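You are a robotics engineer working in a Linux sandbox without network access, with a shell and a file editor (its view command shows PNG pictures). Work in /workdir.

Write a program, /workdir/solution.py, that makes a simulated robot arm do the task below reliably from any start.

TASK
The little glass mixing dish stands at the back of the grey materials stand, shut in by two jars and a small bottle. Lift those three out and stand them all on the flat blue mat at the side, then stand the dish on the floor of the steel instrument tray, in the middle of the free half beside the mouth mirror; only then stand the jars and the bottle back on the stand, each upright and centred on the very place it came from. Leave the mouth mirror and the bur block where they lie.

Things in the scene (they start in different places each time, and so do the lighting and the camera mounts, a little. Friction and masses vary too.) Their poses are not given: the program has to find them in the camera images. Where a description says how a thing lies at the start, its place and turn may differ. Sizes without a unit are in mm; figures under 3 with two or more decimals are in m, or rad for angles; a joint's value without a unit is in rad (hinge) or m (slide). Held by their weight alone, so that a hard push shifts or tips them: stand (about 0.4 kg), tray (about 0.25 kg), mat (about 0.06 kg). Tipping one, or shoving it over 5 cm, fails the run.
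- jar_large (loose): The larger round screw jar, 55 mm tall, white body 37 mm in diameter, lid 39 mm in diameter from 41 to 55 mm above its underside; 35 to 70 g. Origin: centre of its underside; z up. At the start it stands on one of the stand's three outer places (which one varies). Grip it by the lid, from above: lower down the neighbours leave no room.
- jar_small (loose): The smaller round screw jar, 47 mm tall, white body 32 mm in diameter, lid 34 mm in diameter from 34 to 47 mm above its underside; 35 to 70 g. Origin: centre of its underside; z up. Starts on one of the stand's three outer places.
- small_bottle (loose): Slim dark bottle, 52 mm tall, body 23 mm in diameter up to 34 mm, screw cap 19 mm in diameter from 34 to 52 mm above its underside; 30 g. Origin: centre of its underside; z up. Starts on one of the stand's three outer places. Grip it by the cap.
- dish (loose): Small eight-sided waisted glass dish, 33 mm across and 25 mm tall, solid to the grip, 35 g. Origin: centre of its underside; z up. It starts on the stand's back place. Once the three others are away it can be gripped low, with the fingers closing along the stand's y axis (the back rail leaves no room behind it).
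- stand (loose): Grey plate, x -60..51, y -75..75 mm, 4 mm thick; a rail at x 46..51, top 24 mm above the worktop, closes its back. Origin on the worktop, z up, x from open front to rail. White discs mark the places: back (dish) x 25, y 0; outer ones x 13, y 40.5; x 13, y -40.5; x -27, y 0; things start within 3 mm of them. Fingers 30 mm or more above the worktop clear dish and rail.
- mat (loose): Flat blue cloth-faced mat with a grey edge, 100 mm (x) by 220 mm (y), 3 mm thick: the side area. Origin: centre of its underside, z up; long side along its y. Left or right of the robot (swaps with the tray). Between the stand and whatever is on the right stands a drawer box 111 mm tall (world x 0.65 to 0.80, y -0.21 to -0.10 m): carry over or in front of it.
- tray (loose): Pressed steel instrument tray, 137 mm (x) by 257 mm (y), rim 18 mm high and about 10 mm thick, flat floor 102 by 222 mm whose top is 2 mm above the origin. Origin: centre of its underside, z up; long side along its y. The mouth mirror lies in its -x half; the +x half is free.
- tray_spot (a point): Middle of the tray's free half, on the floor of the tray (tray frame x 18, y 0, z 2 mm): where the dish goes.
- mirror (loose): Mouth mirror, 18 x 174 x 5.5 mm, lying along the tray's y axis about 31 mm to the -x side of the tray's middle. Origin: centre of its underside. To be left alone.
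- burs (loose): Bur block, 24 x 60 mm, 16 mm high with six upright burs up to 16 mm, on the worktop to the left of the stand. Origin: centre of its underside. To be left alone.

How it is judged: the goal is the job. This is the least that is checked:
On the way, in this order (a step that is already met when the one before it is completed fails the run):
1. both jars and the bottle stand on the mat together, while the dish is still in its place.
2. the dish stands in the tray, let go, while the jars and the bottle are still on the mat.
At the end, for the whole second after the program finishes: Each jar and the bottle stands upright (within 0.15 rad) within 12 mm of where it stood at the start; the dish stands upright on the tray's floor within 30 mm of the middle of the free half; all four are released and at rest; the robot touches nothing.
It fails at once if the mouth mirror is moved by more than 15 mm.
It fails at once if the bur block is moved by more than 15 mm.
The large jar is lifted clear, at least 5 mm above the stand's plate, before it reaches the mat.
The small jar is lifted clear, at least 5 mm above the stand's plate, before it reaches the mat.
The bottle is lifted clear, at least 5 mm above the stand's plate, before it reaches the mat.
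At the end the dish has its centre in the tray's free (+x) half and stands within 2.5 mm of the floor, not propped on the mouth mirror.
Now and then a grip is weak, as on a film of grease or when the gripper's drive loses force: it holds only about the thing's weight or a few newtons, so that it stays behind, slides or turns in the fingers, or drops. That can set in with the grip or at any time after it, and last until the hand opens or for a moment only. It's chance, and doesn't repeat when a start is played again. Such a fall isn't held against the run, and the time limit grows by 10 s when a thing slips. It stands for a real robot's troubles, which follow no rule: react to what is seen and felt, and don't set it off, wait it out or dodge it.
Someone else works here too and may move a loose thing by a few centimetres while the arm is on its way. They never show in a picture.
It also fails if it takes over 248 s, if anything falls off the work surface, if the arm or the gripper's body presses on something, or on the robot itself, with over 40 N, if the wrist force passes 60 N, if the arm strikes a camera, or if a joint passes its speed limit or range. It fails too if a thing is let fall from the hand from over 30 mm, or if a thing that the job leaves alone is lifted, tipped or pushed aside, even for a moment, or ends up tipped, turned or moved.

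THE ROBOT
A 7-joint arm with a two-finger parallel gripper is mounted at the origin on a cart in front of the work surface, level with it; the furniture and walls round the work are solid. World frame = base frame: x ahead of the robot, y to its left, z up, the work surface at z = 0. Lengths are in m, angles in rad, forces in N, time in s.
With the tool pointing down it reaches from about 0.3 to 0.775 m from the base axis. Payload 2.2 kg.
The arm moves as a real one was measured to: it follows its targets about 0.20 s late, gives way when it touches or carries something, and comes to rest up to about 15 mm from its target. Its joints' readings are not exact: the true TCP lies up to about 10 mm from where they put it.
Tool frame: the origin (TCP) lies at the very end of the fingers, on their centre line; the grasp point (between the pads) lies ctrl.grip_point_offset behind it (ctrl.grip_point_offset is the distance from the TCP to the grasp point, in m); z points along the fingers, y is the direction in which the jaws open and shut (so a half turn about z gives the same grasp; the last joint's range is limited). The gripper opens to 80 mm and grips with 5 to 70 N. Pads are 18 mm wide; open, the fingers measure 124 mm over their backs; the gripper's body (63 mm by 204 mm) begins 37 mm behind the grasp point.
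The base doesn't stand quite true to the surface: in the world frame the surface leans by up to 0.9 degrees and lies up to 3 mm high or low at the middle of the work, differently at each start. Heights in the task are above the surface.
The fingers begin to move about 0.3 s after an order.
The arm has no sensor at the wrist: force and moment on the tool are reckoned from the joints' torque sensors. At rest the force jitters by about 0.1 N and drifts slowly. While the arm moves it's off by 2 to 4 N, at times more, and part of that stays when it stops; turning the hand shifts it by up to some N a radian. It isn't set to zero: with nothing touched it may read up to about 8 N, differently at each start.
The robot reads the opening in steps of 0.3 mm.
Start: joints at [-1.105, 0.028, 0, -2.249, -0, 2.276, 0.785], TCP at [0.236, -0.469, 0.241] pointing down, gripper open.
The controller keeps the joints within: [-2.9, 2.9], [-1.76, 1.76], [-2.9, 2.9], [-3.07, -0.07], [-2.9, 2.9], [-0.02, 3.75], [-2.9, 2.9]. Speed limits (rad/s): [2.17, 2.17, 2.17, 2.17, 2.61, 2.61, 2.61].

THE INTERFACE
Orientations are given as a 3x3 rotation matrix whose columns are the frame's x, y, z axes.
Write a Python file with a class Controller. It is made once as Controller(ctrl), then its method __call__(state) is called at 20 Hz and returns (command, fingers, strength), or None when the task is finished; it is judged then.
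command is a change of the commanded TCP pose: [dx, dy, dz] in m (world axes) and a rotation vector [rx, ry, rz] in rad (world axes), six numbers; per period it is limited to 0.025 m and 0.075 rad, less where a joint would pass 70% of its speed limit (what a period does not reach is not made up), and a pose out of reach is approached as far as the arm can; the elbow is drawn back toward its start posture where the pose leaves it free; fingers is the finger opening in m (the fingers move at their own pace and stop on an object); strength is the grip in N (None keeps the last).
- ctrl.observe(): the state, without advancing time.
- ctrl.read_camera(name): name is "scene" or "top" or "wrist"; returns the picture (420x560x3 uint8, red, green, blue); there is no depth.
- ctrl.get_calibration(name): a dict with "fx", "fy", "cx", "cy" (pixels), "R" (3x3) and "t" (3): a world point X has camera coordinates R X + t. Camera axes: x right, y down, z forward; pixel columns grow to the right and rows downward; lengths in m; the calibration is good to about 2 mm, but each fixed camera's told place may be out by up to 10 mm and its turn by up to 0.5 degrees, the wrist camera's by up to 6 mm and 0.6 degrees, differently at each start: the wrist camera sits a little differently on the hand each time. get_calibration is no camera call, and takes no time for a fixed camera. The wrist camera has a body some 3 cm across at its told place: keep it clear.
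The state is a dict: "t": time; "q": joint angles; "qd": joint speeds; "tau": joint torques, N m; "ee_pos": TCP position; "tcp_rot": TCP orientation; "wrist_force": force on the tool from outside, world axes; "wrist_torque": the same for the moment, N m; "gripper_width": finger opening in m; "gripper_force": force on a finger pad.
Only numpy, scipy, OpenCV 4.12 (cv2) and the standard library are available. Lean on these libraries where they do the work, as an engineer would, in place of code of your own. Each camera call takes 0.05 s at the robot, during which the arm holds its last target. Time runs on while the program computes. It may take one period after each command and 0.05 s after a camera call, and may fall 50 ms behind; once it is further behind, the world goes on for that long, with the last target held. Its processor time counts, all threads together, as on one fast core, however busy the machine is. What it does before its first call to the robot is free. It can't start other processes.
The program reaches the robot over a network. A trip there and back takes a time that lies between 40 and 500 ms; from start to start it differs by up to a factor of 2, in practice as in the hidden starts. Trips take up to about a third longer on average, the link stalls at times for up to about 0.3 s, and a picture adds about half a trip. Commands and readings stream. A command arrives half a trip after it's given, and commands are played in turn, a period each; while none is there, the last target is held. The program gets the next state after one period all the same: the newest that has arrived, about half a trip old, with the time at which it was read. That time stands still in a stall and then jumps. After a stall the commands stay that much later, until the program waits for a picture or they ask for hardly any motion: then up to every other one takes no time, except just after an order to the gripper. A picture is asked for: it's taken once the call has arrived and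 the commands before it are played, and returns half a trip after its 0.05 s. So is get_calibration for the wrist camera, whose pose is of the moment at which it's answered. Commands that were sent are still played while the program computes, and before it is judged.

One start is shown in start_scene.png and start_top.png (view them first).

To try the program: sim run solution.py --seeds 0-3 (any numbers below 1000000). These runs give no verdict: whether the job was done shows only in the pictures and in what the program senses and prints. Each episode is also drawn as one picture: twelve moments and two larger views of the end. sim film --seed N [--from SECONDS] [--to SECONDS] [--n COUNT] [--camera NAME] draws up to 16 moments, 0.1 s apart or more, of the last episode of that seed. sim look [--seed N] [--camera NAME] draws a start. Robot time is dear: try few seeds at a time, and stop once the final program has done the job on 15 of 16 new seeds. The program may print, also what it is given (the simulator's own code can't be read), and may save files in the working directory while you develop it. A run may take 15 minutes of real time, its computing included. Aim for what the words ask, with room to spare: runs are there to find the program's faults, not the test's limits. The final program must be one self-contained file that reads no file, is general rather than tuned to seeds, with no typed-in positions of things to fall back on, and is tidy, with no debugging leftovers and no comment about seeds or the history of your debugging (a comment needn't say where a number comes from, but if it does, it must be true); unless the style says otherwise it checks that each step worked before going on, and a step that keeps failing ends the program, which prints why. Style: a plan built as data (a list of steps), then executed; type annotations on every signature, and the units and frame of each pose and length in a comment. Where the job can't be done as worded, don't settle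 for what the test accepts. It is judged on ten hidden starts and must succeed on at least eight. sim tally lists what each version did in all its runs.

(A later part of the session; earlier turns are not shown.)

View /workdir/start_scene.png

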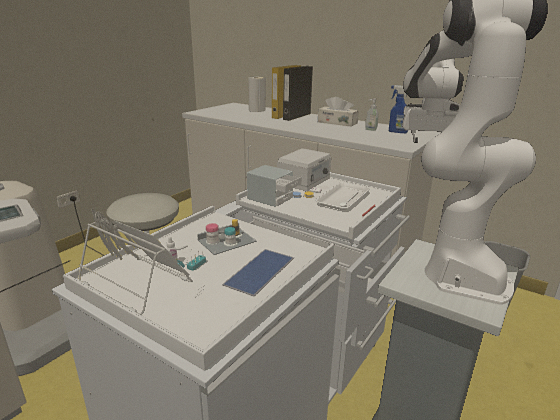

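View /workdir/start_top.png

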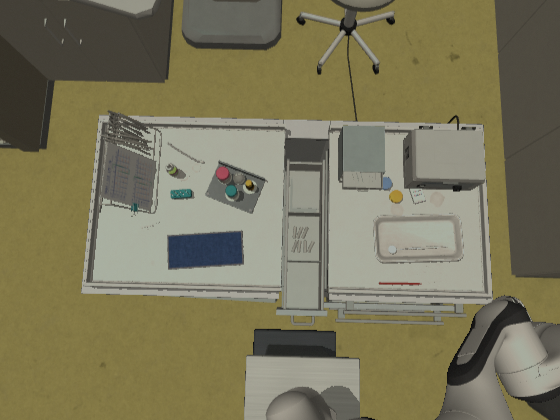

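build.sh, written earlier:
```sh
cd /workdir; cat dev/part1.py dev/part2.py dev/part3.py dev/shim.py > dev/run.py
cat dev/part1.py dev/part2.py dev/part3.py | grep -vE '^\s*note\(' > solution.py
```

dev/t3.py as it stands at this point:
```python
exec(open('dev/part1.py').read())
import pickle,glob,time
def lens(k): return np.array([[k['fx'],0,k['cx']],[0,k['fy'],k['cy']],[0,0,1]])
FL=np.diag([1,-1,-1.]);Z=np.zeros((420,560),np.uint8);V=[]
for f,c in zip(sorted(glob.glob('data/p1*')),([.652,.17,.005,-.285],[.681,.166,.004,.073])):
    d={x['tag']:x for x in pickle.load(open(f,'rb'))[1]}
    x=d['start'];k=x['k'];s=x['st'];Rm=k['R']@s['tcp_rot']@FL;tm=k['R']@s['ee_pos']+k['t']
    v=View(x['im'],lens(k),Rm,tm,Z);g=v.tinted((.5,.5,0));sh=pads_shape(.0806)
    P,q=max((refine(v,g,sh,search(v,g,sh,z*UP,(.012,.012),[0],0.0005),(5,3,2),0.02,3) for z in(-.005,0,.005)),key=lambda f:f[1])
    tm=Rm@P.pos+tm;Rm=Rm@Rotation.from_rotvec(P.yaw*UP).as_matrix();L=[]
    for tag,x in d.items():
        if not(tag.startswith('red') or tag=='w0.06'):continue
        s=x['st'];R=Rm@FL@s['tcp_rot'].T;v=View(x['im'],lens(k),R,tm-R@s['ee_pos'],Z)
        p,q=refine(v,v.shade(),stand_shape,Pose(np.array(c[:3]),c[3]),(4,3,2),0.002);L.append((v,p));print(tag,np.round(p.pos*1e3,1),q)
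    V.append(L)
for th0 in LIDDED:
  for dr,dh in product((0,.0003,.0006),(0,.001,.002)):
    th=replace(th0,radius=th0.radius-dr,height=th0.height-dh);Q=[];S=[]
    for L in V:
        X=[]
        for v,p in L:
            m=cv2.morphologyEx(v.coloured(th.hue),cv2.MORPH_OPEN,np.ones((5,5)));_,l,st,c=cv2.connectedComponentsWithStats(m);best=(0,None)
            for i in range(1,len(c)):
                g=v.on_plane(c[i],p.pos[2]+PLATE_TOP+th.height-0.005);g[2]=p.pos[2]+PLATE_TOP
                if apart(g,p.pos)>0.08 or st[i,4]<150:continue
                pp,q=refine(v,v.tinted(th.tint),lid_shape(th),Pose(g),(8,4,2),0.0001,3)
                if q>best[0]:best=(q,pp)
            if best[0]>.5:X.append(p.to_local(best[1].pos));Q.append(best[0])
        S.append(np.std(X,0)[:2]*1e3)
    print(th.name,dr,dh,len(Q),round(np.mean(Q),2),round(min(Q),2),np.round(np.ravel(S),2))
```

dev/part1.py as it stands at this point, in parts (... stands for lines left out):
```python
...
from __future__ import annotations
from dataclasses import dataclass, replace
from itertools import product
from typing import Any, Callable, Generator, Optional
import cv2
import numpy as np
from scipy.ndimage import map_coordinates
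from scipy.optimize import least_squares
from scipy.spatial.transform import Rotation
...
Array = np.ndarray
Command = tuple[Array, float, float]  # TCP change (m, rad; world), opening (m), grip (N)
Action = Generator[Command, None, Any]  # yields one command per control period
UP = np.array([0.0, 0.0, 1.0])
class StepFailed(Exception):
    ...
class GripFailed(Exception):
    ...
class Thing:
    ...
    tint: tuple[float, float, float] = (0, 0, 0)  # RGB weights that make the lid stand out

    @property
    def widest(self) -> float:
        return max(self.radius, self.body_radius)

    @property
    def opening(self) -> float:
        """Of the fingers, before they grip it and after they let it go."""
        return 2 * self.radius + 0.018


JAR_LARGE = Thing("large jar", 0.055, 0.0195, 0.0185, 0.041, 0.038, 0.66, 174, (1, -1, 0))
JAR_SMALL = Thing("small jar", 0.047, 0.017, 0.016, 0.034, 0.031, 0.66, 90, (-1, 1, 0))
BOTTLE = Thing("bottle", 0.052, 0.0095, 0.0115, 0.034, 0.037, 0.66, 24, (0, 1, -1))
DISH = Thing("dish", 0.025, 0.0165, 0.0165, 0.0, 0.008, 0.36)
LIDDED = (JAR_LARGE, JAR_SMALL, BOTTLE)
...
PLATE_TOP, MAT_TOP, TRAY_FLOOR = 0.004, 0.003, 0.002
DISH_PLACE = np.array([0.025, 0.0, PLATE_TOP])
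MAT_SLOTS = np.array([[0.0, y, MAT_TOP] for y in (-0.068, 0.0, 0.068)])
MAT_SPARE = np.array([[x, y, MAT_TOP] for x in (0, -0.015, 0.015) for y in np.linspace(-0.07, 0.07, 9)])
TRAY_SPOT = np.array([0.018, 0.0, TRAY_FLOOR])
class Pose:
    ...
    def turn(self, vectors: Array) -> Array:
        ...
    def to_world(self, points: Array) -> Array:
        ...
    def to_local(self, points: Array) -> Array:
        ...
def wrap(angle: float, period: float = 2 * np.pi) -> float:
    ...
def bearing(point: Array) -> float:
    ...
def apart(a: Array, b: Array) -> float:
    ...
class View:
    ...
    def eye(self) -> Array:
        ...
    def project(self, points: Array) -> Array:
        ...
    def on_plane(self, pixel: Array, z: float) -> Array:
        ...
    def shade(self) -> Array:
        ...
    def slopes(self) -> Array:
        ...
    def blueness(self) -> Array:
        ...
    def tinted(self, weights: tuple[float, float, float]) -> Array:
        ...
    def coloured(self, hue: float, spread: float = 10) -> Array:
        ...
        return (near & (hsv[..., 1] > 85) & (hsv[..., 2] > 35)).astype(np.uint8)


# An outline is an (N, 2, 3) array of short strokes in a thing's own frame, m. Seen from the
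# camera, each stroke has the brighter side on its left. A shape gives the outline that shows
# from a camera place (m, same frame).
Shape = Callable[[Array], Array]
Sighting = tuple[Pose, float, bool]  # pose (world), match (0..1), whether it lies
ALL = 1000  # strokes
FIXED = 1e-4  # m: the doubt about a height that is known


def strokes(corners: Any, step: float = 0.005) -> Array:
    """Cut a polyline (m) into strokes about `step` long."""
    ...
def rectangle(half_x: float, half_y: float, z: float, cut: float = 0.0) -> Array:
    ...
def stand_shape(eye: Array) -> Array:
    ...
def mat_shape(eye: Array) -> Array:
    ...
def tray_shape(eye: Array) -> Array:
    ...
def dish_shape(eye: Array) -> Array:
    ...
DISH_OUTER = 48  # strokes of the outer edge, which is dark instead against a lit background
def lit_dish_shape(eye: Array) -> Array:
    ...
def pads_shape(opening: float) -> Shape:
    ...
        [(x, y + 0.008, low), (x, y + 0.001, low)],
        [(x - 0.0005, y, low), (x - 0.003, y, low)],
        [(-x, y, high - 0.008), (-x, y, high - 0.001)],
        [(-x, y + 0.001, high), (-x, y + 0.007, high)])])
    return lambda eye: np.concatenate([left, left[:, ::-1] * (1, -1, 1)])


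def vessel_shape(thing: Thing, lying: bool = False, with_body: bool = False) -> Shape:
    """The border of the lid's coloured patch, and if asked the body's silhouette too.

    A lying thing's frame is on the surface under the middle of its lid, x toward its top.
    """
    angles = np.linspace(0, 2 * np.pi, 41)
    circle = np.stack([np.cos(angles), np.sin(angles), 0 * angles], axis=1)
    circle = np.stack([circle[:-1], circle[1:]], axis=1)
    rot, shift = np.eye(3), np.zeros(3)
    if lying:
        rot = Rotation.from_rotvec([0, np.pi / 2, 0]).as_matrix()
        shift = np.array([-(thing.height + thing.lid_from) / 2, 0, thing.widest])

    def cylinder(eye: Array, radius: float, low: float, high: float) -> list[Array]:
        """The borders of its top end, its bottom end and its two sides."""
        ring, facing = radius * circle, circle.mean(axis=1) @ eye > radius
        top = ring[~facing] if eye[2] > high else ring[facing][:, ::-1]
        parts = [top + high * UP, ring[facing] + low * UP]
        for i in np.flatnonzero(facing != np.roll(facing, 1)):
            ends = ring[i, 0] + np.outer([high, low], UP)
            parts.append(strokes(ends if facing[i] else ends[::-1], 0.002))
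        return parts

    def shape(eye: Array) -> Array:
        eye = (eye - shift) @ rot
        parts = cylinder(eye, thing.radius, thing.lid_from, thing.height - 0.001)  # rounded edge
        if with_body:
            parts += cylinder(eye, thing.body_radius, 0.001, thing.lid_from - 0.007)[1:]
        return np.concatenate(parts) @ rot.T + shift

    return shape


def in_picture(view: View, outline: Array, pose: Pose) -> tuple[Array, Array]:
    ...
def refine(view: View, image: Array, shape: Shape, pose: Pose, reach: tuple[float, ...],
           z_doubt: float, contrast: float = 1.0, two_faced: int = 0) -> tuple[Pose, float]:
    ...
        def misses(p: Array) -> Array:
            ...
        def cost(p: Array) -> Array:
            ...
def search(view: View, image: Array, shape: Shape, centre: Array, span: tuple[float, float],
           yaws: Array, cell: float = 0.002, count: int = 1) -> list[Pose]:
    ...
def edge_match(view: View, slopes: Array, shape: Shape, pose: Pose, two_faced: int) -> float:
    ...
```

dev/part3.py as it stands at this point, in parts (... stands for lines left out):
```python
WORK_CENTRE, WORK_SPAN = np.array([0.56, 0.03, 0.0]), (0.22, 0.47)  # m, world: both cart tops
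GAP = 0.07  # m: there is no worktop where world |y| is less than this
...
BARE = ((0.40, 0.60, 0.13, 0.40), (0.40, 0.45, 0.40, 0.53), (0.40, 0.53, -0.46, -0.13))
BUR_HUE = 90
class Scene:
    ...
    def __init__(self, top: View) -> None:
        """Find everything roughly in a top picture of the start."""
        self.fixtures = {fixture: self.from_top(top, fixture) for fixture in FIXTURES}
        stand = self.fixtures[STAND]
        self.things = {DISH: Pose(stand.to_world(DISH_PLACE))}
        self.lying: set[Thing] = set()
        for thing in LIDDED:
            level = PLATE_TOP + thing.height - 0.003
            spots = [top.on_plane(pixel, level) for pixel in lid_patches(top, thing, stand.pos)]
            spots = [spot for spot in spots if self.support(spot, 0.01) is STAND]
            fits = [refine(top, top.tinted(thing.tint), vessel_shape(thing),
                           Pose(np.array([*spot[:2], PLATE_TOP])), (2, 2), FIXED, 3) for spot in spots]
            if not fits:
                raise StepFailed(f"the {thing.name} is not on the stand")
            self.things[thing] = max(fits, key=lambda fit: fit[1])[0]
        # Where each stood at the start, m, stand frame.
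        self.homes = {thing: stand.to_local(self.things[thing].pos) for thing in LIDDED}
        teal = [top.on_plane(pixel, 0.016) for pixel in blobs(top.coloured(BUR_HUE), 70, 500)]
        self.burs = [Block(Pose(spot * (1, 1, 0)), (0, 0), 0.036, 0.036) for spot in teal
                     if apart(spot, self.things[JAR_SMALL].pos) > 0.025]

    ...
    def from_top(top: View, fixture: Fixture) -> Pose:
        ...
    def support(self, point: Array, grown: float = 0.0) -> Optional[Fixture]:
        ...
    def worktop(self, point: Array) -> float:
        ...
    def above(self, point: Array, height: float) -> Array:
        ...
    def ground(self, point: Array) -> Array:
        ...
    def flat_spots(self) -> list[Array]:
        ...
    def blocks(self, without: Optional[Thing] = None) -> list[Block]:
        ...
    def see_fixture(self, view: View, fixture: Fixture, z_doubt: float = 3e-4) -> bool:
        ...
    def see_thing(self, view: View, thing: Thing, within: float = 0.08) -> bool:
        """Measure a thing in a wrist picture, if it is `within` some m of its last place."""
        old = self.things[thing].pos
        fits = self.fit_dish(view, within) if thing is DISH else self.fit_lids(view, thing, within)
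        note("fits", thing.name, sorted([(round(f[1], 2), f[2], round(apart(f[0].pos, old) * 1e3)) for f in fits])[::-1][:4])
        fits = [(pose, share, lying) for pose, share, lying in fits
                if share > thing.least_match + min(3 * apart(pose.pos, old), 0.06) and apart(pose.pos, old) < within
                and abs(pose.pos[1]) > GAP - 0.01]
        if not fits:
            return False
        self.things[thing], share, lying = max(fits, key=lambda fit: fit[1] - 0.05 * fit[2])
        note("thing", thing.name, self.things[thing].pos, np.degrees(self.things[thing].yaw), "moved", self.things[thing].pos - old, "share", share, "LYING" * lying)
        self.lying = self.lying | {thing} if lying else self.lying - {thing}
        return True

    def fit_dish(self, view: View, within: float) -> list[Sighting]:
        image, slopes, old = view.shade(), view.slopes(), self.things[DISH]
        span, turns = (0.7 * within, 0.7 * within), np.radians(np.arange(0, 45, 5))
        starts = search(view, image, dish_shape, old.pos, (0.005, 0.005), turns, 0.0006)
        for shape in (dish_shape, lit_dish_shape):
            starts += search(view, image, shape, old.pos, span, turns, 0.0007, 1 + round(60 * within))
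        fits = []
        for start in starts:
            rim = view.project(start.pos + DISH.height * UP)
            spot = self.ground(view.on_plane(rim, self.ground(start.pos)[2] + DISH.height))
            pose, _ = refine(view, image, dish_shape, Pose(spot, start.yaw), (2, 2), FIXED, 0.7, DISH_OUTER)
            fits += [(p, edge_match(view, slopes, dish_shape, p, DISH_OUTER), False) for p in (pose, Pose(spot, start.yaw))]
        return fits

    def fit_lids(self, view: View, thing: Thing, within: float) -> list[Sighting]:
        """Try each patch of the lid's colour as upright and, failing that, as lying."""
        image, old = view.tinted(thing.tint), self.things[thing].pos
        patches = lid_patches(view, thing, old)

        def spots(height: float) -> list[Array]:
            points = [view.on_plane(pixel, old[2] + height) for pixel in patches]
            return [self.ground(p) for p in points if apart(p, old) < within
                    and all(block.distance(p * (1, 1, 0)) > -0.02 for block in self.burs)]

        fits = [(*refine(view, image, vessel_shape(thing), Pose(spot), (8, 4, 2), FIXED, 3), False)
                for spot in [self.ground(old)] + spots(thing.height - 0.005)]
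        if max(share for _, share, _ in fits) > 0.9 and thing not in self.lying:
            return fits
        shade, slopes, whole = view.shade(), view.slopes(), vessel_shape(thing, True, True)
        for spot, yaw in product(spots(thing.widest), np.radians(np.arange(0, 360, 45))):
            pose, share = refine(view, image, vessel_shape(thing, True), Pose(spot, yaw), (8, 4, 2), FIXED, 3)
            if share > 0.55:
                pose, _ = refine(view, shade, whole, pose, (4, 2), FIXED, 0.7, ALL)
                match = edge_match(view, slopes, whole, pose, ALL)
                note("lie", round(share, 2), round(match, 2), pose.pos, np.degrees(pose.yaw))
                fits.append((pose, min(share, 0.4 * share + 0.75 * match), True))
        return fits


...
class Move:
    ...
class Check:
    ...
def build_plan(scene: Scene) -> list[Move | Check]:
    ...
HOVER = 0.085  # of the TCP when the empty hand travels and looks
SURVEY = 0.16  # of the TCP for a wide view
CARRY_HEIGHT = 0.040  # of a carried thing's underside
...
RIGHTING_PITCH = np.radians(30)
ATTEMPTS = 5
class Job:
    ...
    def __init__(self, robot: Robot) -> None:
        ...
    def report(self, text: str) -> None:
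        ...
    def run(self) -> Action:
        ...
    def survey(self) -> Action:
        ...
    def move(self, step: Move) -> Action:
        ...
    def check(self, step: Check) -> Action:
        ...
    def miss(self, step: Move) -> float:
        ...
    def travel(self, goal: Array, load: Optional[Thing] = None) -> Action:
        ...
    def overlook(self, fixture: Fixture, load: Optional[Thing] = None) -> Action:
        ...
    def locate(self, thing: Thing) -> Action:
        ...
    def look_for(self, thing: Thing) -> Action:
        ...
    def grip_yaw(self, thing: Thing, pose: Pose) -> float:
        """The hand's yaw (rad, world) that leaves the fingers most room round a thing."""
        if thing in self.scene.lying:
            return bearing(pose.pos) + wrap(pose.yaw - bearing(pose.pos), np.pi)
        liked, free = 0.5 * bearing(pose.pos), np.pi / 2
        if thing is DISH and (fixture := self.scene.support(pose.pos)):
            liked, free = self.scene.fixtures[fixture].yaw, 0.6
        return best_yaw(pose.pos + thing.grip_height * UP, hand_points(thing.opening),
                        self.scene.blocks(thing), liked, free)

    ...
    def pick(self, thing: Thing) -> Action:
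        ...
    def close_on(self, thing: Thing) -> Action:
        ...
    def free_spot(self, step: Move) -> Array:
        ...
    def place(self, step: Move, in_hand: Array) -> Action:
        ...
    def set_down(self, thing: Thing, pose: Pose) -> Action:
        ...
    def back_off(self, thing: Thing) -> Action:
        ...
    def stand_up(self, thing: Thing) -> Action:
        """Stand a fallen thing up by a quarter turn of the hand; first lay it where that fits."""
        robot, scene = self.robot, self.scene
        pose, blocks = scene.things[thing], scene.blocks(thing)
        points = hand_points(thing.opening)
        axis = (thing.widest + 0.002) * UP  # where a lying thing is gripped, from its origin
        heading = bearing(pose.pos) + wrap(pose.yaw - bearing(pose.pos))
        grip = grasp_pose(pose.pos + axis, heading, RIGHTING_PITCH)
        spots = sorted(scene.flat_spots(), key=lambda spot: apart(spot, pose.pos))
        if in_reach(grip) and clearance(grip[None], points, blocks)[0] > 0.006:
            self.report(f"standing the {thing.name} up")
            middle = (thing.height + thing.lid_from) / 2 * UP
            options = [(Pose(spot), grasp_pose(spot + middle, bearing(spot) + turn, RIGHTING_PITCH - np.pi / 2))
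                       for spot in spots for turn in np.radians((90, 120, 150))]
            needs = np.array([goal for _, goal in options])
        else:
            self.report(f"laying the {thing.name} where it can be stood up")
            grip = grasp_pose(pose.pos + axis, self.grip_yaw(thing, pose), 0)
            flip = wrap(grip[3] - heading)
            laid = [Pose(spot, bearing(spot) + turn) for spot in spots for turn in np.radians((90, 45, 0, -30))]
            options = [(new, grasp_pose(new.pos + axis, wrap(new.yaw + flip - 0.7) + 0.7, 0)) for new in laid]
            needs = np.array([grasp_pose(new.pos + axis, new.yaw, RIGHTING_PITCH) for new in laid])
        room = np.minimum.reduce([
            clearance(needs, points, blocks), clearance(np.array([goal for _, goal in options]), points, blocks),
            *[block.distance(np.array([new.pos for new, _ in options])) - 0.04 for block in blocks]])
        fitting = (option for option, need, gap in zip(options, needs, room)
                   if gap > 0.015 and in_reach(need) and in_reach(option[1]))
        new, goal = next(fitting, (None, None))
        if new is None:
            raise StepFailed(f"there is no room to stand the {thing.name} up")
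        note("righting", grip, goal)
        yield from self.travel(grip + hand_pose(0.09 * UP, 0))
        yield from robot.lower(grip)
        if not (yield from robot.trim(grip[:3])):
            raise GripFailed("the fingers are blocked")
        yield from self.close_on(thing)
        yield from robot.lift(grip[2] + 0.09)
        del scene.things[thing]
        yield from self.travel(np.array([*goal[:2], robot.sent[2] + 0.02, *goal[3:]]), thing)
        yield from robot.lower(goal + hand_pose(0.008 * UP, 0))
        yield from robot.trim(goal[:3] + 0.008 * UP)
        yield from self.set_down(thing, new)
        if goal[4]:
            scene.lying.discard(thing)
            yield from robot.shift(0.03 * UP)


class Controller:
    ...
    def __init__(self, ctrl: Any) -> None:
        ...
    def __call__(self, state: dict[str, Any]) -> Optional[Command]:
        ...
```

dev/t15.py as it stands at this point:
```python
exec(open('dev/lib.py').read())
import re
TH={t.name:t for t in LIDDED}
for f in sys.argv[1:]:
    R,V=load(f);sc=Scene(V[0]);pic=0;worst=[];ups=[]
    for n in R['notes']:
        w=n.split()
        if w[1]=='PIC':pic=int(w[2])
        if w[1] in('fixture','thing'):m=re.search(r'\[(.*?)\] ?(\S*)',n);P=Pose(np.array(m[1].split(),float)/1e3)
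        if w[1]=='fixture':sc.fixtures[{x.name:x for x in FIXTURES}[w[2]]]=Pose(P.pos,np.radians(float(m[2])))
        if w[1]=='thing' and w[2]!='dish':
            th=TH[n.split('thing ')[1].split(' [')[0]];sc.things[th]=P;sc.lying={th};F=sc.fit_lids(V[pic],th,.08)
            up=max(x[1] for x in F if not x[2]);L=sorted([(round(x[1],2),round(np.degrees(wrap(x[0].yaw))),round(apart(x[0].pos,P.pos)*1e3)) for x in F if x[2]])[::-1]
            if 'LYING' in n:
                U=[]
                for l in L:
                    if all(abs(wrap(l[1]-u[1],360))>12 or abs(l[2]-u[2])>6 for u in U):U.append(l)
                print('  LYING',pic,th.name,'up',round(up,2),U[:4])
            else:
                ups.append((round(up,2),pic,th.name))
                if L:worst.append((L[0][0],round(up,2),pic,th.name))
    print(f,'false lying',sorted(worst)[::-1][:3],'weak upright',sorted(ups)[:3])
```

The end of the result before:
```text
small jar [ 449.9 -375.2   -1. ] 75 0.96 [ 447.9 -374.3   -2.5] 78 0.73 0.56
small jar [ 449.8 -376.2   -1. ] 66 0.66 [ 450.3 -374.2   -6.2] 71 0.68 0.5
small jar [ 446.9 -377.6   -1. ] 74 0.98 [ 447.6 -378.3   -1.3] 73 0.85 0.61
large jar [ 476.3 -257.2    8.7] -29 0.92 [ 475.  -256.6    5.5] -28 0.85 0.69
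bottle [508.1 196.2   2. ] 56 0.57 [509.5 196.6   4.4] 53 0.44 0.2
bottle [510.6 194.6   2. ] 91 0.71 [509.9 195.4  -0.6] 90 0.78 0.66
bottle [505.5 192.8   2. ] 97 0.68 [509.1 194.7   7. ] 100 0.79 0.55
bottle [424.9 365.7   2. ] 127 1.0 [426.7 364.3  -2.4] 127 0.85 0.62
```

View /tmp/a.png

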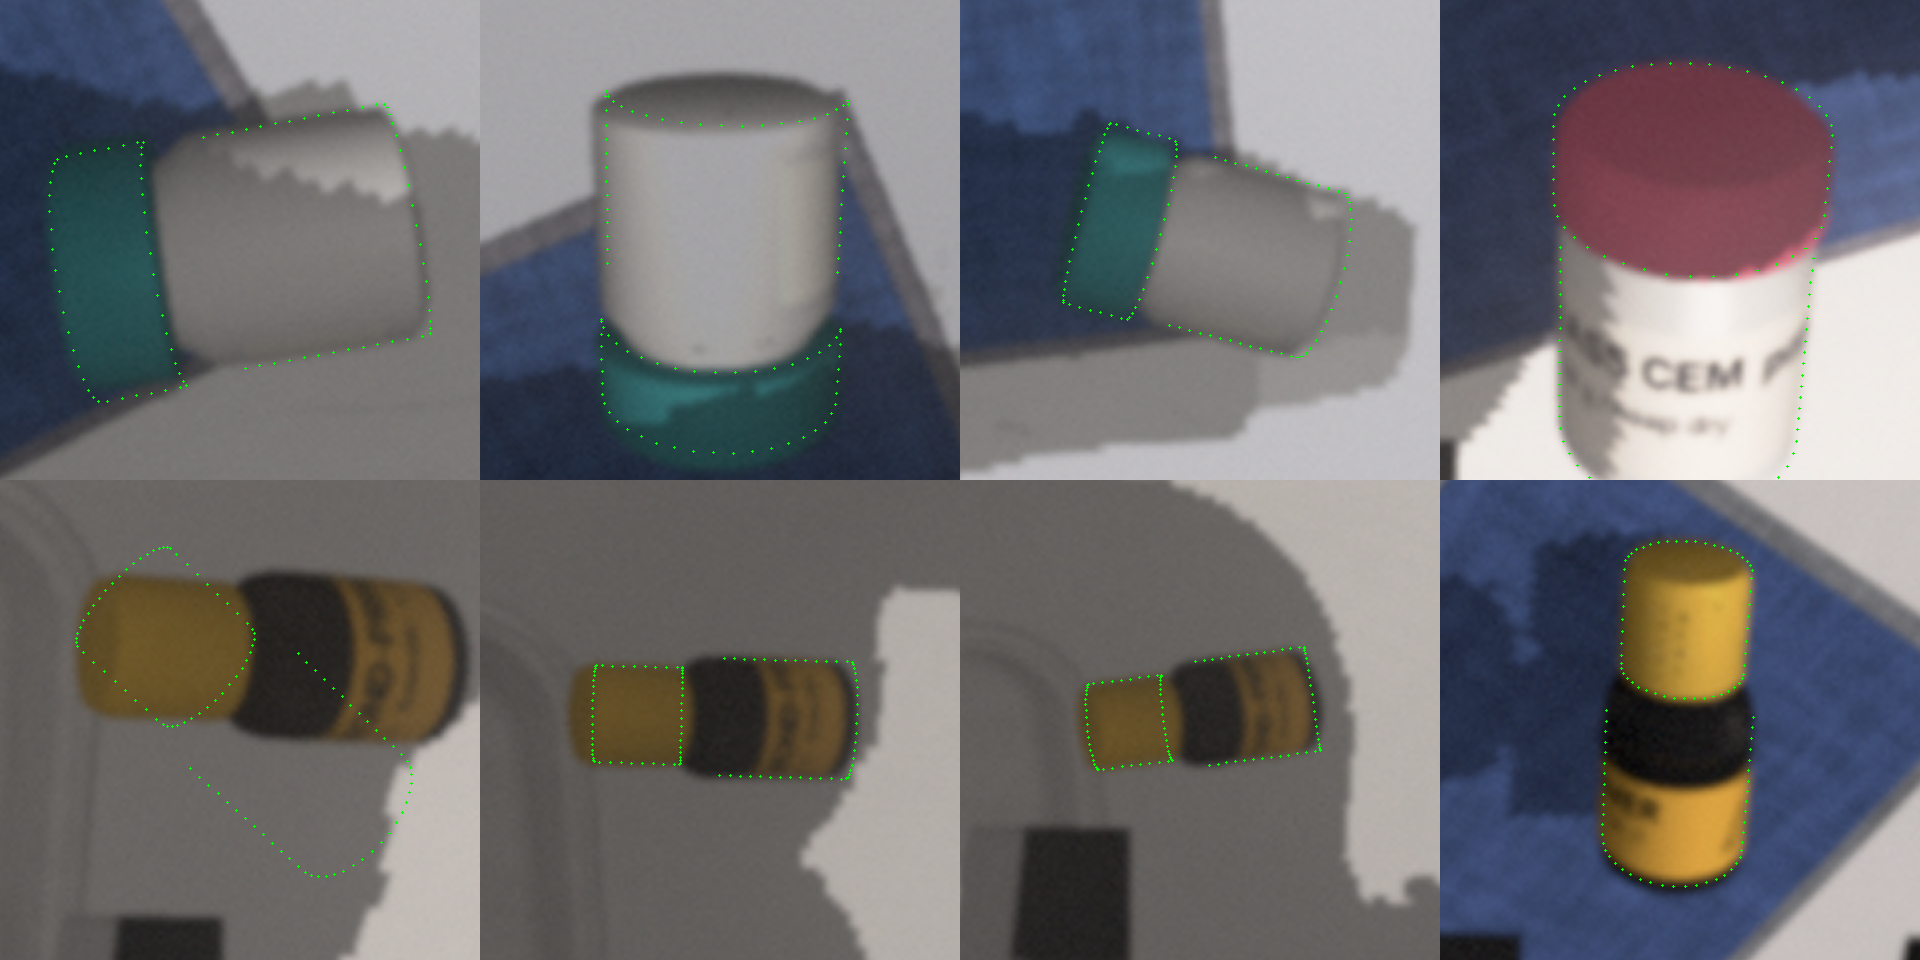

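```bash
cd /workdir; python3 - <<'E'
s=open('dev/part1.py').read()
s=s.replace("def vessel_shape(thing: Thing, lying: bool = False, with_body: bool = False)","def vessel_shape(thing: Thing, lean: Optional[float] = None, with_body: bool = False)")
s=s.replace('''    A lying thing's frame is on the surface under the middle of its lid, x toward its top.
''','''    lean is None for an upright thing; a fallen one's axis rises by it (rad) toward the lid, and
    its frame is on the surface under the middle of the lid, with x pointing to the thing's top.
''')
s=s.replace('''    if lying:
        rot = Rotation.from_rotvec([0, np.pi / 2, 0]).as_matrix()
        shift = np.array([-(thing.height + thing.lid_from) / 2, 0, thing.widest])
''','''    if lean is not None:
        rot = Rotation.from_rotvec([0, np.pi / 2 - lean, 0]).as_matrix()
        shift = thing.lid_height(lean) * UP - rot @ (thing.lid_middle * UP)
''')
s=s.replace('''            parts += cylinder(eye, thing.body_radius, 0.001, thing.lid_from - 0.007)[1:]
''','''            parts += cylinder(eye, thing.body_radius, 0.001, thing.lid_from - 0.007)[1:]
            if eye[2] < 0:  # the underside shows
                parts.append(thing.body_radius * circle[circle.mean(axis=1) @ eye < thing.body_radius])
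''')
s=s.replace('''    @property
    def opening(''','''    @property
    def lid_middle(self) -> float:
        return (self.height + self.lid_from) / 2

    def lid_height(self, lean: float) -> float:
        """Of the lid's middle above the surface, when it has fallen and leans by `lean` rad."""
        return self.lid_middle * np.sin(lean) + self.widest * np.cos(lean)

    @property
    def opening(''')
s=s.replace("Sighting = tuple[Pose, float, bool]  # pose (world), match (0..1), whether it lies","Sighting = tuple[Pose, float, Optional[float]]  # pose (world), match (0..1), lean (rad) if fallen")
open('dev/part1.py','w').write(s)
s=open('dev/part3.py').read()
s=s.replace("self.lying: set[Thing] = set()","self.fallen: dict[Thing, float] = {}  # how steeply each fallen thing leans, rad")
s=s.replace("self.lying = self.lying | {thing} if lying else self.lying - {thing}","self.fallen.pop(thing, None)\n        if lean is not None:\n            self.fallen[thing] = lean")
s=s.replace("fits = [(pose, share, lying) for pose, share, lying in fits","fits = [(pose, share, lean) for pose, share, lean in fits").replace("self.things[thing], share, lying = max(fits, key=lambda fit: fit[1] - 0.05 * fit[2])","self.things[thing], share, lean = max(fits, key=lambda fit: fit[1])").replace('"LYING" * lying','"" if lean is None else f"LYING {lean}"')
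s=s.replace("DISH_OUTER), False)","DISH_OUTER), None)").replace("FIXED, 3), False)","FIXED, 3), None)").replace("scene.lying.discard(thing)","del scene.fallen[thing]").replace(".lying",".fallen")
a=s.index("        shade, slopes, whole");b=s.index("# -----",a)
s=s[:a]+'''        shade, slopes = view.shade(), view.slopes()
        for lean in (0.0, 0.3, 0.55):
            lid, whole = vessel_shape(thing, lean), vessel_shape(thing, lean, True)
            for spot, yaw in product(spots(thing.lid_height(lean)), np.radians(np.arange(0, 360, 45))):
                pose, share = refine(view, image, lid, Pose(spot, yaw), (8, 3), FIXED, 2)
                if share > 0.55:
                    pose, _ = refine(view, shade, whole, pose, (5, 3, 2), FIXED, 0.7, ALL)
                    match = edge_match(view, slopes, whole, pose, ALL)
                    fits.append((pose, 0.3 * share + 0.9 * match - 0.1 * lean, lean))
        return fits


'''+s[b:]
s=s.replace("            return bearing(pose.pos) + wrap(pose.yaw - bearing(pose.pos), np.pi)","            turn = wrap(pose.yaw - bearing(pose.pos))  # the camera sees it best from its top end\n            return bearing(pose.pos) + (turn if -1.4 < turn < 2.6 else wrap(turn + np.pi))")
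s=s.replace("axis = (thing.widest + 0.002) * UP  # where a lying thing is gripped, from its origin","lean = scene.fallen[thing]\n        axis = (thing.lid_height(lean) + 0.002) * UP  # where it is gripped, from its origin")
s=s.replace("if in_reach(grip) and clearance","if lean == 0 and in_reach(grip) and clearance").replace("            middle = (thing.height + thing.lid_from) / 2 * UP\n","            middle = thing.lid_middle * UP\n").replace("grasp_pose(new.pos + axis, new.yaw, RIGHTING_PITCH)","grasp_pose(new.pos + thing.widest * UP, new.yaw, RIGHTING_PITCH)")
open('dev/part3.py','w').write(s)
s=open('dev/t15.py').read().replace("sc.lying={th}","sc.fallen={th:0}").replace("if not x[2])","if x[2] is None)").replace("*1e3)) for x in F if x[2]]","*1e3),x[2]) for x in F if x[2] is not None]")
s=s.replace("F=sc.fit_lids(V[pic],th,.08)","t=time.process_time();F=sc.fit_lids(V[pic],th,.08);t=round(time.process_time()-t,2)").replace("U[:4])","U[:4],t)")
s=s.replace("        if w[1]=='thing' and","""        if w[1]=='fits' and (f[-7:-4],pic) in EX:
            n=EX[f[-7:-4],pic];w=n.split();P=Pose(np.array(re.search(r'\\[(.*?)\\]',n)[1].split(),float)/1e3)
        if w[1]=='thing' and""").replace("for f in sys","EX={**{('816',i):'0 thing small jar [448 -376 -1] LYING' for i in(8,9,11)},**{('955',i):'0 thing bottle [510 195 2] LYING' for i in(14,15,16)}}\nfor f in sys")
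open('dev/t15.py','w').write(s)
E
python3 dev/t15.py data/r215[279]*.pkl | awk '!s[$0]++'; python3 - <<'E'
exec(open('dev/lib.py').read())
for f in ['data/r2159017_955.pkl','data/r2159019_816.pkl','data/r2157250_725.pkl','data/r2152109_725.pkl']:
    R,_=load(f);o=[]
    for st,s,_ in R['log']:
        r=abs(st['qd'])/[2.17,2.17,2.17,2.17,2.61,2.61,2.61]
        if r.max()>.58:o.append((round(st['t']),int(r.argmax())+1,np.round(s[3:5],1).tolist()))
    print(f,o[::4])
E
```

```text
data/r2152109_725.pkl false lying [(0.79, 1.0, 17, 'small jar'), (0.73, 1.0, 17, 'large jar'), (0.73, 1.0, 13, 'small jar')] weak upright [(0.85, 10, 'large jar'), (0.86, 5, 'bottle'), (0.94, 12, 'large jar')]
data/r2152257_319.pkl false lying [(0.79, 1.0, 18, 'small jar'), (0.76, 1.0, 41, 'small jar'), (0.73, 1.0, 41, 'large jar')] weak upright [(0.77, 36, 'large jar'), (0.81, 40, 'large jar'), (0.85, 6, 'large jar')]
data/r2152301_851.pkl false lying [(0.73, 0.94, 17, 'small jar'), (0.72, 0.94, 26, 'small jar'), (0.7, 1.0, 43, 'small jar')] weak upright [(0.77, 32, 'large jar'), (0.85, 11, 'large jar'), (0.88, 27, 'small jar')]
data/r2152370_820.pkl false lying [(0.76, 1.0, 14, 'small jar'), (0.74, 1.0, 44, 'small jar'), (0.74, 0.9, 27, 'large jar')] weak upright [(0.81, 16, 'large jar'), (0.87, 18, 'large jar'), (0.88, 12, 'small jar')]
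  LYING 8 bottle up 0.5 [(0.87, 126, 29, 0.0), (0.81, -51, 2, 0.0), (0.73, 127, 2, 0.0), (0.67, 38, 2, 0.0)] 0.88
  LYING 10 bottle up 0.55 [(0.89, 128, 0, 0.0), (0.74, -47, 33, 0.0), (0.61, 36, 3, 0.0), (0.61, -146, 3, 0.0)] 0.77
  LYING 11 bottle up 0.57 [(0.88, 127, 0, 0.0), (0.71, 129, 8, 0.3), (0.65, -47, 33, 0.0), (0.59, 32, 3, 0.0)] 0.67
  LYING 12 bottle up 0.62 [(0.95, 10, 0, 0.0), (0.67, -84, 1, 0.0), (0.66, -175, 35, 0.0), (0.62, 100, 1, 0.0)] 0.68
  LYING 13 bottle up 0.7 [(0.98, 18, 0, 0.0), (0.67, -165, 33, 0.0), (0.63, 107, 3, 0.0), (0.57, -66, 35, 0.0)] 0.79
  LYING 14 bottle up 0.7 [(0.91, 17, 1, 0.0), (0.66, -166, 33, 0.0), (0.6, 109, 2, 0.0), (0.59, -157, 26, 0.3)] 0.76
data/r2157250_725.pkl false lying [(0.78, 1.0, 26, 'large jar'), (0.76, 0.88, 21, 'large jar'), (0.74, 0.94, 22, 'small jar')] weak upright [(0.83, 19, 'large jar'), (0.88, 21, 'large jar'), (0.89, 5, 'bottle')]
  LYING 8 large jar up 0.33 [(0.91, -29, 0, 0.0), (0.63, 150, 1, 0.0)] 0.23
  LYING 9 large jar up 0.17 [(0.88, -28, 0, 0.0), (0.55, 148, 1, 0.0)] 0.21
  LYING 14 bottle up 0.41 [(0.99, 87, 4, 0.3), (0.67, -59, 28, 0.55), (0.67, -68, 3, 0.3), (0.52, -173, 8, 0.55)] 0.53
  LYING 15 bottle up 0.52 [(1.0, 85, 4, 0.3), (0.75, -94, 33, 0.0), (0.71, -78, 29, 0.55), (0.68, -81, 4, 0.3)] 0.75
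  LYING 16 bottle up 0.7 [(0.98, 87, 4, 0.3), (0.89, 75, 11, 0.55), (0.74, 100, 5, 0.0), (0.71, -86, 35, 0.0)] 0.75
data/r2159017_955.pkl false lying [(0.65, 1.0, 10, 'large jar'), (0.61, 1.0, 5, 'bottle'), (0.6, 1.0, 5, 'small jar')] weak upright [(0.87, 7, 'large jar'), (0.9, 6, 'large jar'), (0.96, 12, 'bottle')]
  LYING 8 small jar up 0.0 [(0.75, 78, 2, 0.0), (0.53, -110, 2, 0.0)] 0.21
  LYING 9 small jar up 0.19 [(0.72, 73, 1, 0.0), (0.56, -105, 2, 0.0)] 0.24
  LYING 10 small jar up 0.17 [(0.84, 73, 0, 0.0), (0.59, -101, 1, 0.0)] 0.26
  LYING 11 small jar up 0.0 [(0.61, 70, 4, 0.3)] 0.22
  LYING 12 small jar up 0.0 [(0.8, 74, 1, 0.0), (0.62, -102, 1, 0.0)] 0.25
  LYING 14 small jar up 0.29 [(0.82, 74, 0, 0.0), (0.65, -103, 1, 0.0)] 0.25
  LYING 16 small jar up 0.29 [(0.81, 74, 0, 0.0), (0.66, -103, 0, 0.0)] 0.27
  LYING 18 small jar up 0.21 [(0.84, 74, 0, 0.0), (0.67, -106, 2, 0.0)] 0.26
  LYING 20 small jar up 0.17 [(0.81, 73, 0, 0.0), (0.63, -103, 1, 0.0)] 0.25
data/r2159019_816.pkl false lying [(0.69, 1.0, 5, 'small jar'), (0.69, 1.0, 4, 'small jar'), (0.61, 0.9, 6, 'small jar')] weak upright [(0.9, 6, 'small jar'), (1.0, 4, 'bottle'), (1.0, 4, 'large jar')]
data/r2159017_955.pkl [(40, 7, [0.5, -0.4]), (41, 7, [0.6, -0.6]), (41, 7, [0.8, -0.8]), (41, 7, [0.9, -0.9]), (50, 7, [0.0, -0.2]), (50, 7, [-0.1, -0.1]), (51, 7, [-0.2, -0.0]), (51, 7, [-0.2, 0.0])]
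data/r2159019_816.pkl [(32, 1, [-0.8, -0.2]), (32, 1, [-0.6, -0.1]), (32, 7, [-0.4, -0.0]), (33, 7, [-0.4, -0.0])]
data/r2157250_725.pkl [(73, 7, [1.7, -0.6]), (73, 7, [1.9, -0.8]), (73, 7, [2.0, -0.9]), (84, 7, [0.7, -0.2]), (84, 7, [0.5, -0.1]), (85, 7, [0.4, -0.0]), (85, 7, [0.3, -0.0])]
data/r2152109_725.pkl [(88, 4, [0.0, 0.0]), (88, 4, [0.0, 0.0])]
```

```bash
cd /workdir && cat dev/build.sh && cat dev/part1.py
```

```bash
cd /workdir && cat dev/part2.py
```

```bash
cd /workdir && cat dev/part3.py
```

```bash
cd /workdir && cat dev/shim.py dev/tip.py dev/inject.py dev/t15.py; sim tally
```

```text
cd /workdir; cat dev/part1.py dev/part2.py dev/part3.py dev/shim.py > dev/run.py
cat dev/part1.py dev/part2.py dev/part3.py | grep -vE '^\s*note\(' > solution.py
"""Free the glass dish from the materials stand, put it in the tray, and restore the stand.

Lengths are in m, angles in rad, forces in N and times in s. "World" is the base frame as the
joint readings give it. The top camera finds things roughly; the wrist camera, calibrated
against the finger pads, measures them just before each grip and each set-down.
"""
from __future__ import annotations

from dataclasses import dataclass, replace
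from itertools import product
from typing import Any, Callable, Generator, Optional

import cv2
import numpy as np
from scipy.ndimage import map_coordinates
from scipy.optimize import least_squares
from scipy.spatial.transform import Rotation

cv2.setNumThreads(1)

Array = np.ndarray
Command = tuple[Array, float, float]  # TCP change (m, rad; world), opening (m), grip (N)
Action = Generator[Command, None, Any]  # yields one command per control period
UP = np.array([0.0, 0.0, 1.0])


class StepFailed(Exception):
    """The job cannot go on; the message says why."""


class GripFailed(Exception):
    """A grip missed or did not hold; it is worth another try."""


# ------------------------------------------------------------------------------- the things


@dataclass(frozen=True)
class Thing:
    """A thing to carry. Lengths in m, in its own frame (origin: centre of the underside)."""

    name: str
    height: float
    radius: float  # of the part that is gripped
    body_radius: float
    lid_from: float  # height of the lid's lower edge
    grip_height: float  # height of the TCP when it is gripped
    least_match: float  # 0..1: how well its outline must match for a sighting to count
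    hue: float = 0.0  # of the lid, on OpenCV's 0..180 scale
    tint: tuple[float, float, float] = (0, 0, 0)  # RGB weights that make the lid stand out

    @property
    def widest(self) -> float:
        return max(self.radius, self.body_radius)

    @property
    def lid_middle(self) -> float:
        return (self.height + self.lid_from) / 2

    def lid_height(self, lean: float) -> float:
        """Of the lid's middle above the surface, when it has fallen and leans by `lean` rad."""
        return self.lid_middle * np.sin(lean) + self.widest * np.cos(lean)

    @property
    def opening(self) -> float:
        """Of the fingers, before they grip it and after they let it go."""
        return 2 * self.radius + 0.018


JAR_LARGE = Thing("large jar", 0.055, 0.0195, 0.0185, 0.041, 0.038, 0.66, 174, (1, -1, 0))
JAR_SMALL = Thing("small jar", 0.047, 0.017, 0.016, 0.034, 0.031, 0.66, 90, (-1, 1, 0))
BOTTLE = Thing("bottle", 0.052, 0.0095, 0.0115, 0.034, 0.037, 0.66, 24, (0, 1, -1))
DISH = Thing("dish", 0.025, 0.0165, 0.0165, 0.0, 0.008, 0.36)
LIDDED = (JAR_LARGE, JAR_SMALL, BOTTLE)

# Points in m, in the frame of the stand, the mat or the tray.
PLATE_TOP, MAT_TOP, TRAY_FLOOR = 0.004, 0.003, 0.002
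DISH_PLACE = np.array([0.025, 0.0, PLATE_TOP])
MAT_SLOTS = np.array([[0.0, y, MAT_TOP] for y in (-0.068, 0.0, 0.068)])
MAT_SPARE = np.array([[x, y, MAT_TOP] for x in (0, -0.015, 0.015) for y in np.linspace(-0.07, 0.07, 9)])
TRAY_SPOT = np.array([0.018, 0.0, TRAY_FLOOR])


@dataclass(frozen=True)
class Pose:
    """A level frame: origin in m and turn about z in rad, both in the world."""

    pos: Array
    yaw: float = 0.0

    def turn(self, vectors: Array) -> Array:
        return vectors @ Rotation.from_rotvec(self.yaw * UP).as_matrix().T

    def to_world(self, points: Array) -> Array:
        return self.turn(points) + self.pos

    def to_local(self, points: Array) -> Array:
        return Pose(self.pos, -self.yaw).turn(points - self.pos)


def wrap(angle: float, period: float = 2 * np.pi) -> float:
    """The equivalent angle nearest to zero."""
    return (angle + period / 2) % period - period / 2


def bearing(point: Array) -> float:
    """Direction of a world point from the robot's base, rad."""
    return float(np.arctan2(point[1], point[0]))


def apart(a: Array, b: Array) -> float:
    """Horizontal distance between two points, m."""
    return float(np.hypot(*(a - b)[:2]))


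# ----------------------------------------------------------------------------------- vision


@dataclass
class View:
    """A picture and its camera: a world point X (m) has camera coordinates rot X + shift."""

    rgb: Array
    lens: Array  # 3x3 intrinsic matrix, pixels
    rot: Array
    shift: Array
    hidden: Array  # mask of the pixels covered by the hand

    @property
    def eye(self) -> Array:
        """The camera's place, m, world."""
        return -self.rot.T @ self.shift

    def project(self, points: Array) -> Array:
        """World points (m) to pixels."""
        rays = (points @ self.rot.T + self.shift) @ self.lens.T
        return rays[..., :2] / rays[..., 2:]

    def on_plane(self, pixel: Array, z: float) -> Array:
        """The world point (m) at height z that a pixel shows."""
        ray = self.rot.T @ np.linalg.solve(self.lens, [*pixel, 1.0])
        return self.eye + ray * (z - self.eye[2]) / ray[2]

    def shade(self) -> Array:
        """Log brightness, in which an edge is as strong in shadow as in light."""
        return 100 * np.log(self.rgb.astype(np.float32).mean(axis=2) + 10)

    def slopes(self) -> Array:
        """The shade's slope per pixel along columns and rows."""
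        return np.array(np.gradient(cv2.GaussianBlur(self.shade(), (0, 0), 0.7)))[::-1]

    def blueness(self) -> Array:
        """Log ratio of blue to red, which shadows hardly change."""
        return 50 * np.log((self.rgb[..., 2] + np.float32(8)) / (self.rgb[..., 0] + np.float32(8)))

    def tinted(self, weights: tuple[float, float, float]) -> Array:
        return self.rgb.astype(np.float32) @ np.float32(weights)

    def coloured(self, hue: float, spread: float = 10) -> Array:
        """Mask of the saturated pixels of about this hue."""
        hsv = cv2.cvtColor(self.rgb, cv2.COLOR_RGB2HSV).astype(np.int16)
        near = np.abs((hsv[..., 0] - int(hue) + 90) % 180 - 90) <= spread
        return (near & (hsv[..., 1] > 85) & (hsv[..., 2] > 35)).astype(np.uint8)


# An outline is an (N, 2, 3) array of short strokes in a thing's own frame, m. Seen from the
# camera, each stroke has the brighter side on its left. A shape gives the outline that shows
# from a camera place (m, same frame).
Shape = Callable[[Array], Array]
Sighting = tuple[Pose, float, Optional[float]]  # pose (world), match (0..1), lean (rad) if fallen
ALL = 1000  # strokes
FIXED = 1e-4  # m: the doubt about a height that is known


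def strokes(corners: Any, step: float = 0.005) -> Array:
    """Cut a polyline (m) into strokes about `step` long."""
    corners = np.asarray(corners, float)
    pieces = []
    for a, b in zip(corners, corners[1:]):
        ends = np.linspace(a, b, 1 + max(1, round(np.linalg.norm(b - a) / step)))
        pieces.append(np.stack([ends[:-1], ends[1:]], axis=1))
    return np.concatenate(pieces)


def rectangle(half_x: float, half_y: float, z: float, cut: float = 0.0) -> Array:
    """A centred rectangle (m), bright inside, less `cut` at the corners; its sides weigh alike."""
    x, y = half_x, half_y
    sides = [((x, cut - y), (x, y - cut)), ((x - cut, y), (cut - x, y)),
             ((-x, y - cut), (-x, cut - y)), ((cut - x, -y), (x - cut, -y))]
    return np.concatenate([strokes([(*a, z), (*b, z)], np.hypot(*np.subtract(a, b)) / 30) for a, b in sides])


def stand_shape(eye: Array) -> Array:
    """The dark plate and rail against the worktop."""
    front = PLATE_TOP * (eye[0] > -0.060)
    back = 0.024 * (eye[0] < 0.051)
    left, right = PLATE_TOP * (eye[1] < 0.075), PLATE_TOP * (eye[1] > -0.075)
    return np.concatenate([strokes(side, 0.004) for side in (
        [(-0.060, -0.072, front), (-0.060, 0.072, front)],
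        [(-0.057, 0.075, left), (0.040, 0.075, left)],
        [(0.051, 0.072, back), (0.051, -0.072, back)],
        [(0.040, -0.075, right), (-0.057, -0.075, right)])])


def mat_shape(eye: Array) -> Array:
    """The blue cloth inside its grey edge."""
    return rectangle(0.046, 0.106, MAT_TOP, cut=0.003)


def tray_shape(eye: Array) -> Array:
    """The foot and the top of the sloping wall, which is darker than floor and rim."""
    return np.concatenate([rectangle(0.053, 0.113, 0.004, cut=0.018),
                           rectangle(0.0638, 0.1238, 0.018, cut=0.02)[:, ::-1]])


def dish_shape(eye: Array) -> Array:
    """The outer and the inner edge of the dish's bright rim, then the near sides of its dark foot."""
    angles = np.radians(np.arange(22.5, 383, 45))
    corners = np.stack([np.cos(angles), np.sin(angles), 0 * angles], axis=1)
    outer = strokes(0.0168 * corners + DISH.height * UP, 0.0021)
    inner = strokes(0.0147 * corners[::-1] + DISH.height * UP, 0.002)
    foot = strokes(0.0165 * corners[::-1], 0.002)
    slant = np.append(eye[:2], 0) * DISH.height / (eye[2] - DISH.height)
    shows = np.linalg.norm(foot.mean(axis=1) * eye[2] / (eye[2] - DISH.height) + slant, axis=1) > 0.023
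    return np.concatenate([outer, inner, foot[shows & (foot.mean(axis=1) @ eye > 0)]])


DISH_OUTER = 48  # strokes of the outer edge, which is dark instead against a lit background


def lit_dish_shape(eye: Array) -> Array:
    outline = dish_shape(eye)
    return np.concatenate([outline[:DISH_OUTER, ::-1], outline[DISH_OUTER:]])


def pads_shape(opening: float) -> Shape:
    """The ends of the two black pads' silhouettes, in the hand frame."""
    x, y, low, high = 0.00785, opening / 2 - 0.0003, -0.0005, 0.0163
    left = np.concatenate([strokes(line, 0.0008) for line in (
        [(x, y + 0.008, low), (x, y + 0.001, low)],
        [(x - 0.0005, y, low), (x - 0.003, y, low)],
        [(-x, y, high - 0.008), (-x, y, high - 0.001)],
        [(-x, y + 0.001, high), (-x, y + 0.007, high)])])
    return lambda eye: np.concatenate([left, left[:, ::-1] * (1, -1, 1)])


def vessel_shape(thing: Thing, lean: Optional[float] = None, with_body: bool = False) -> Shape:
    """The border of the lid's coloured patch, and if asked the body's silhouette too.

    lean is None for an upright thing; a fallen one's axis rises by it (rad) toward the lid, and
    its frame is on the surface under the middle of the lid, with x pointing to the thing's top.
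    """
    angles = np.linspace(0, 2 * np.pi, 41)
    circle = np.stack([np.cos(angles), np.sin(angles), 0 * angles], axis=1)
    circle = np.stack([circle[:-1], circle[1:]], axis=1)
    rot, shift = np.eye(3), np.zeros(3)
    if lean is not None:
        rot = Rotation.from_rotvec([0, np.pi / 2 - lean, 0]).as_matrix()
        shift = thing.lid_height(lean) * UP - rot @ (thing.lid_middle * UP)

    def cylinder(eye: Array, radius: float, low: float, high: float) -> list[Array]:
        """The borders of its top end, its bottom end and its two sides."""
        ring, facing = radius * circle, circle.mean(axis=1) @ eye > radius
        top = ring[~facing] if eye[2] > high else ring[facing][:, ::-1]
        parts = [top + high * UP, ring[facing] + low * UP]
        for i in np.flatnonzero(facing != np.roll(facing, 1)):
            ends = ring[i, 0] + np.outer([high, low], UP)
            parts.append(strokes(ends if facing[i] else ends[::-1], 0.002))
        return parts

    def shape(eye: Array) -> Array:
        eye = (eye - shift) @ rot
        parts = cylinder(eye, thing.radius, thing.lid_from, thing.height - 0.001)  # rounded edge
        if with_body:
            parts += cylinder(eye, thing.body_radius, 0.001, thing.lid_from - 0.007)[1:]
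            if eye[2] < 0:  # the underside shows
                parts.append(thing.body_radius * circle[circle.mean(axis=1) @ eye < thing.body_radius])
        return np.concatenate(parts) @ rot.T + shift

    return shape


def in_picture(view: View, outline: Array, pose: Pose) -> tuple[Array, Array]:
    """Pixel positions of an outline's strokes, and unit normals toward their bright side."""
    ends = view.project(pose.to_world(outline))
    along = ends[:, 1] - ends[:, 0]
    normals = along[:, ::-1] * (1, -1) / np.maximum(np.hypot(*along.T), 1e-9)[:, None]
    return ends.mean(axis=1), normals


def refine(view: View, image: Array, shape: Shape, pose: Pose, reach: tuple[float, ...],
           z_doubt: float, contrast: float = 1.0, two_faced: int = 0) -> tuple[Pose, float]:
    """Pull a shape onto the edges of `image`, looking `reach` pixels around in each pass.

    z_doubt (m) is how far the given height may be wrong; the first `two_faced` strokes may be
    bright on either side. Returns the pose and the share of the outline in view that lies on
    an edge.
    """
    start = np.array([*pose.pos, pose.yaw])
    doubt = np.array([0.05, 0.05, z_doubt, 0.5])
    share = 0.0
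    for pixels in reach:
        outline = shape(pose.to_local(view.eye))
        middles, normals = in_picture(view, outline, pose)
        steps = np.arange(-pixels - 1, pixels + 1.01, 0.5)
        where = (middles[:, None] + normals[:, None] * steps[:, None]).T[::-1]
        shown = map_coordinates(view.hidden, where, order=0, cval=1).max(axis=0) == 0
        profile = map_coordinates(image, where, order=1, mode="nearest")
        slope = (profile[4:] - profile[:-4]) / 2
        slope[:, :two_faced] = np.abs(slope[:, :two_faced])
        peak = slope.argmax(axis=0)
        close = np.abs(np.arange(len(slope))[:, None] - peak) <= 2
        weight = np.maximum(slope - 0.6 * slope.max(axis=0), 0) * close + 1e-9
        edges = middles + normals * (steps[2:-2] @ weight / weight.sum(axis=0))[:, None]
        found = shown & (slope.max(axis=0) > contrast)
        if found.sum() < 8 or shown.mean() < 0.35:
            return pose, 0.0

        def misses(p: Array) -> Array:
            now, _ = in_picture(view, outline[found], Pose(p[:3], p[3]))
            return ((now - edges[found]) * normals[found]).sum(axis=1)

        def cost(p: Array) -> Array:
            return np.concatenate([np.arctan(misses(p) * 2 / pixels), (p - start) / doubt])

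        fit = least_squares(cost, [*pose.pos, pose.yaw], x_scale=[1e-3, 1e-3, 1e-3, 1e-2],
                            max_nfev=12, ftol=1e-3).x
        pose = Pose(fit[:3], fit[3])
        share = float((np.abs(misses(fit)) < 0.65 * pixels).sum() / shown.sum())
    return pose, share


def search(view: View, image: Array, shape: Shape, centre: Array, span: tuple[float, float],
           yaws: Array, cell: float = 0.002, count: int = 1) -> list[Pose]:
    """The `count` poses within `span` (m, world x and y) of `centre` that best match the edges."""
    first = shape(view.eye - centre)
    level = centre[2] + first[..., 2].mean()
    margin = int(1.3 * np.hypot(*first[..., :2].T).max() / cell) + 2
    counts = np.ceil(np.array(span) / cell).astype(int) + margin
    corner = centre[:2] - counts * cell
    plan = np.array([[cell, 0, corner[0]], [0, cell, corner[1]], [0, 0, level]])
    to_pixels = view.lens @ (view.rot @ plan + np.outer(view.shift, UP))
    layers = np.dstack([cv2.GaussianBlur(image, (0, 0), 0.8), np.float32(view.hidden == 0)])
    flat, shown = cv2.split(cv2.warpPerspective(layers, to_pixels, tuple(2 * counts + 1),
                                                flags=cv2.INTER_LINEAR | cv2.WARP_INVERSE_MAP))
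    slope = np.dstack([cv2.Sobel(flat, cv2.CV_32F, 1, 0), cv2.Sobel(flat, cv2.CV_32F, 0, 1)]) / 8
    slope /= np.linalg.norm(slope, axis=2, keepdims=True) + 1.5
    slope[cv2.erode(shown, np.ones((3, 3))) < 0.99] = 0
    slope = cv2.GaussianBlur(slope, (0, 0), 0.8)
    scores = []
    for yaw in yaws:
        pose = Pose(centre, yaw)
        rays = pose.to_world(shape(pose.to_local(view.eye))) - view.eye
        ends = (view.eye + rays * (level - view.eye[2]) / rays[..., 2:] - centre)[..., :2] / cell
        cells = np.clip(np.rint(ends.mean(axis=1)).astype(int) + margin, 0, 2 * margin)
        template = np.zeros((2 * margin + 1, 2 * margin + 1, 2), np.float32)
        normals = (ends[:, 1] - ends[:, 0])[:, ::-1] * (-1, 1)
        np.add.at(template, (cells[:, 1], cells[:, 0]), normals / np.hypot(*normals.T)[:, None])
        scores.append(cv2.matchTemplate(slope, template, cv2.TM_CCORR))
    best, turn = np.max(scores, axis=0), np.argmax(scores, axis=0)
    peaks = np.argwhere(best == cv2.dilate(best, np.ones((9, 9))))
    peaks = peaks[np.argsort(-best[tuple(peaks.T)])[:count]]
    return [Pose(np.array([*(corner + (peak[::-1] + margin) * cell), centre[2]]), yaws[turn[tuple(peak)]])
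            for peak in peaks]


def edge_match(view: View, slopes: Array, shape: Shape, pose: Pose, two_faced: int) -> float:
    """0..1: how well the picture's edges, however faint, run along a shape's outline."""
    middles, normals = in_picture(view, shape(pose.to_local(view.eye)), pose)
    where = (middles[:, None] + normals[:, None] * np.array([[-0.7], [0], [0.7]])).T[::-1]
    shown = map_coordinates(view.hidden, where, order=0, cval=1).max(axis=0) == 0
    slope = np.stack([map_coordinates(layer, where, order=1) for layer in slopes], axis=-1)
    size = np.linalg.norm(slope, axis=-1) + 1e-6
    cosine = (slope * normals).sum(axis=-1) / size
    cosine[:, :two_faced] = np.abs(cosine[:, :two_faced])
    match = (np.maximum(cosine, 0) ** 30 * size ** 2 / (size ** 2 + 0.25)).max(axis=0)
    return float(match[shown].sum() / max(shown.sum(), 0.7 * len(shown)))
```

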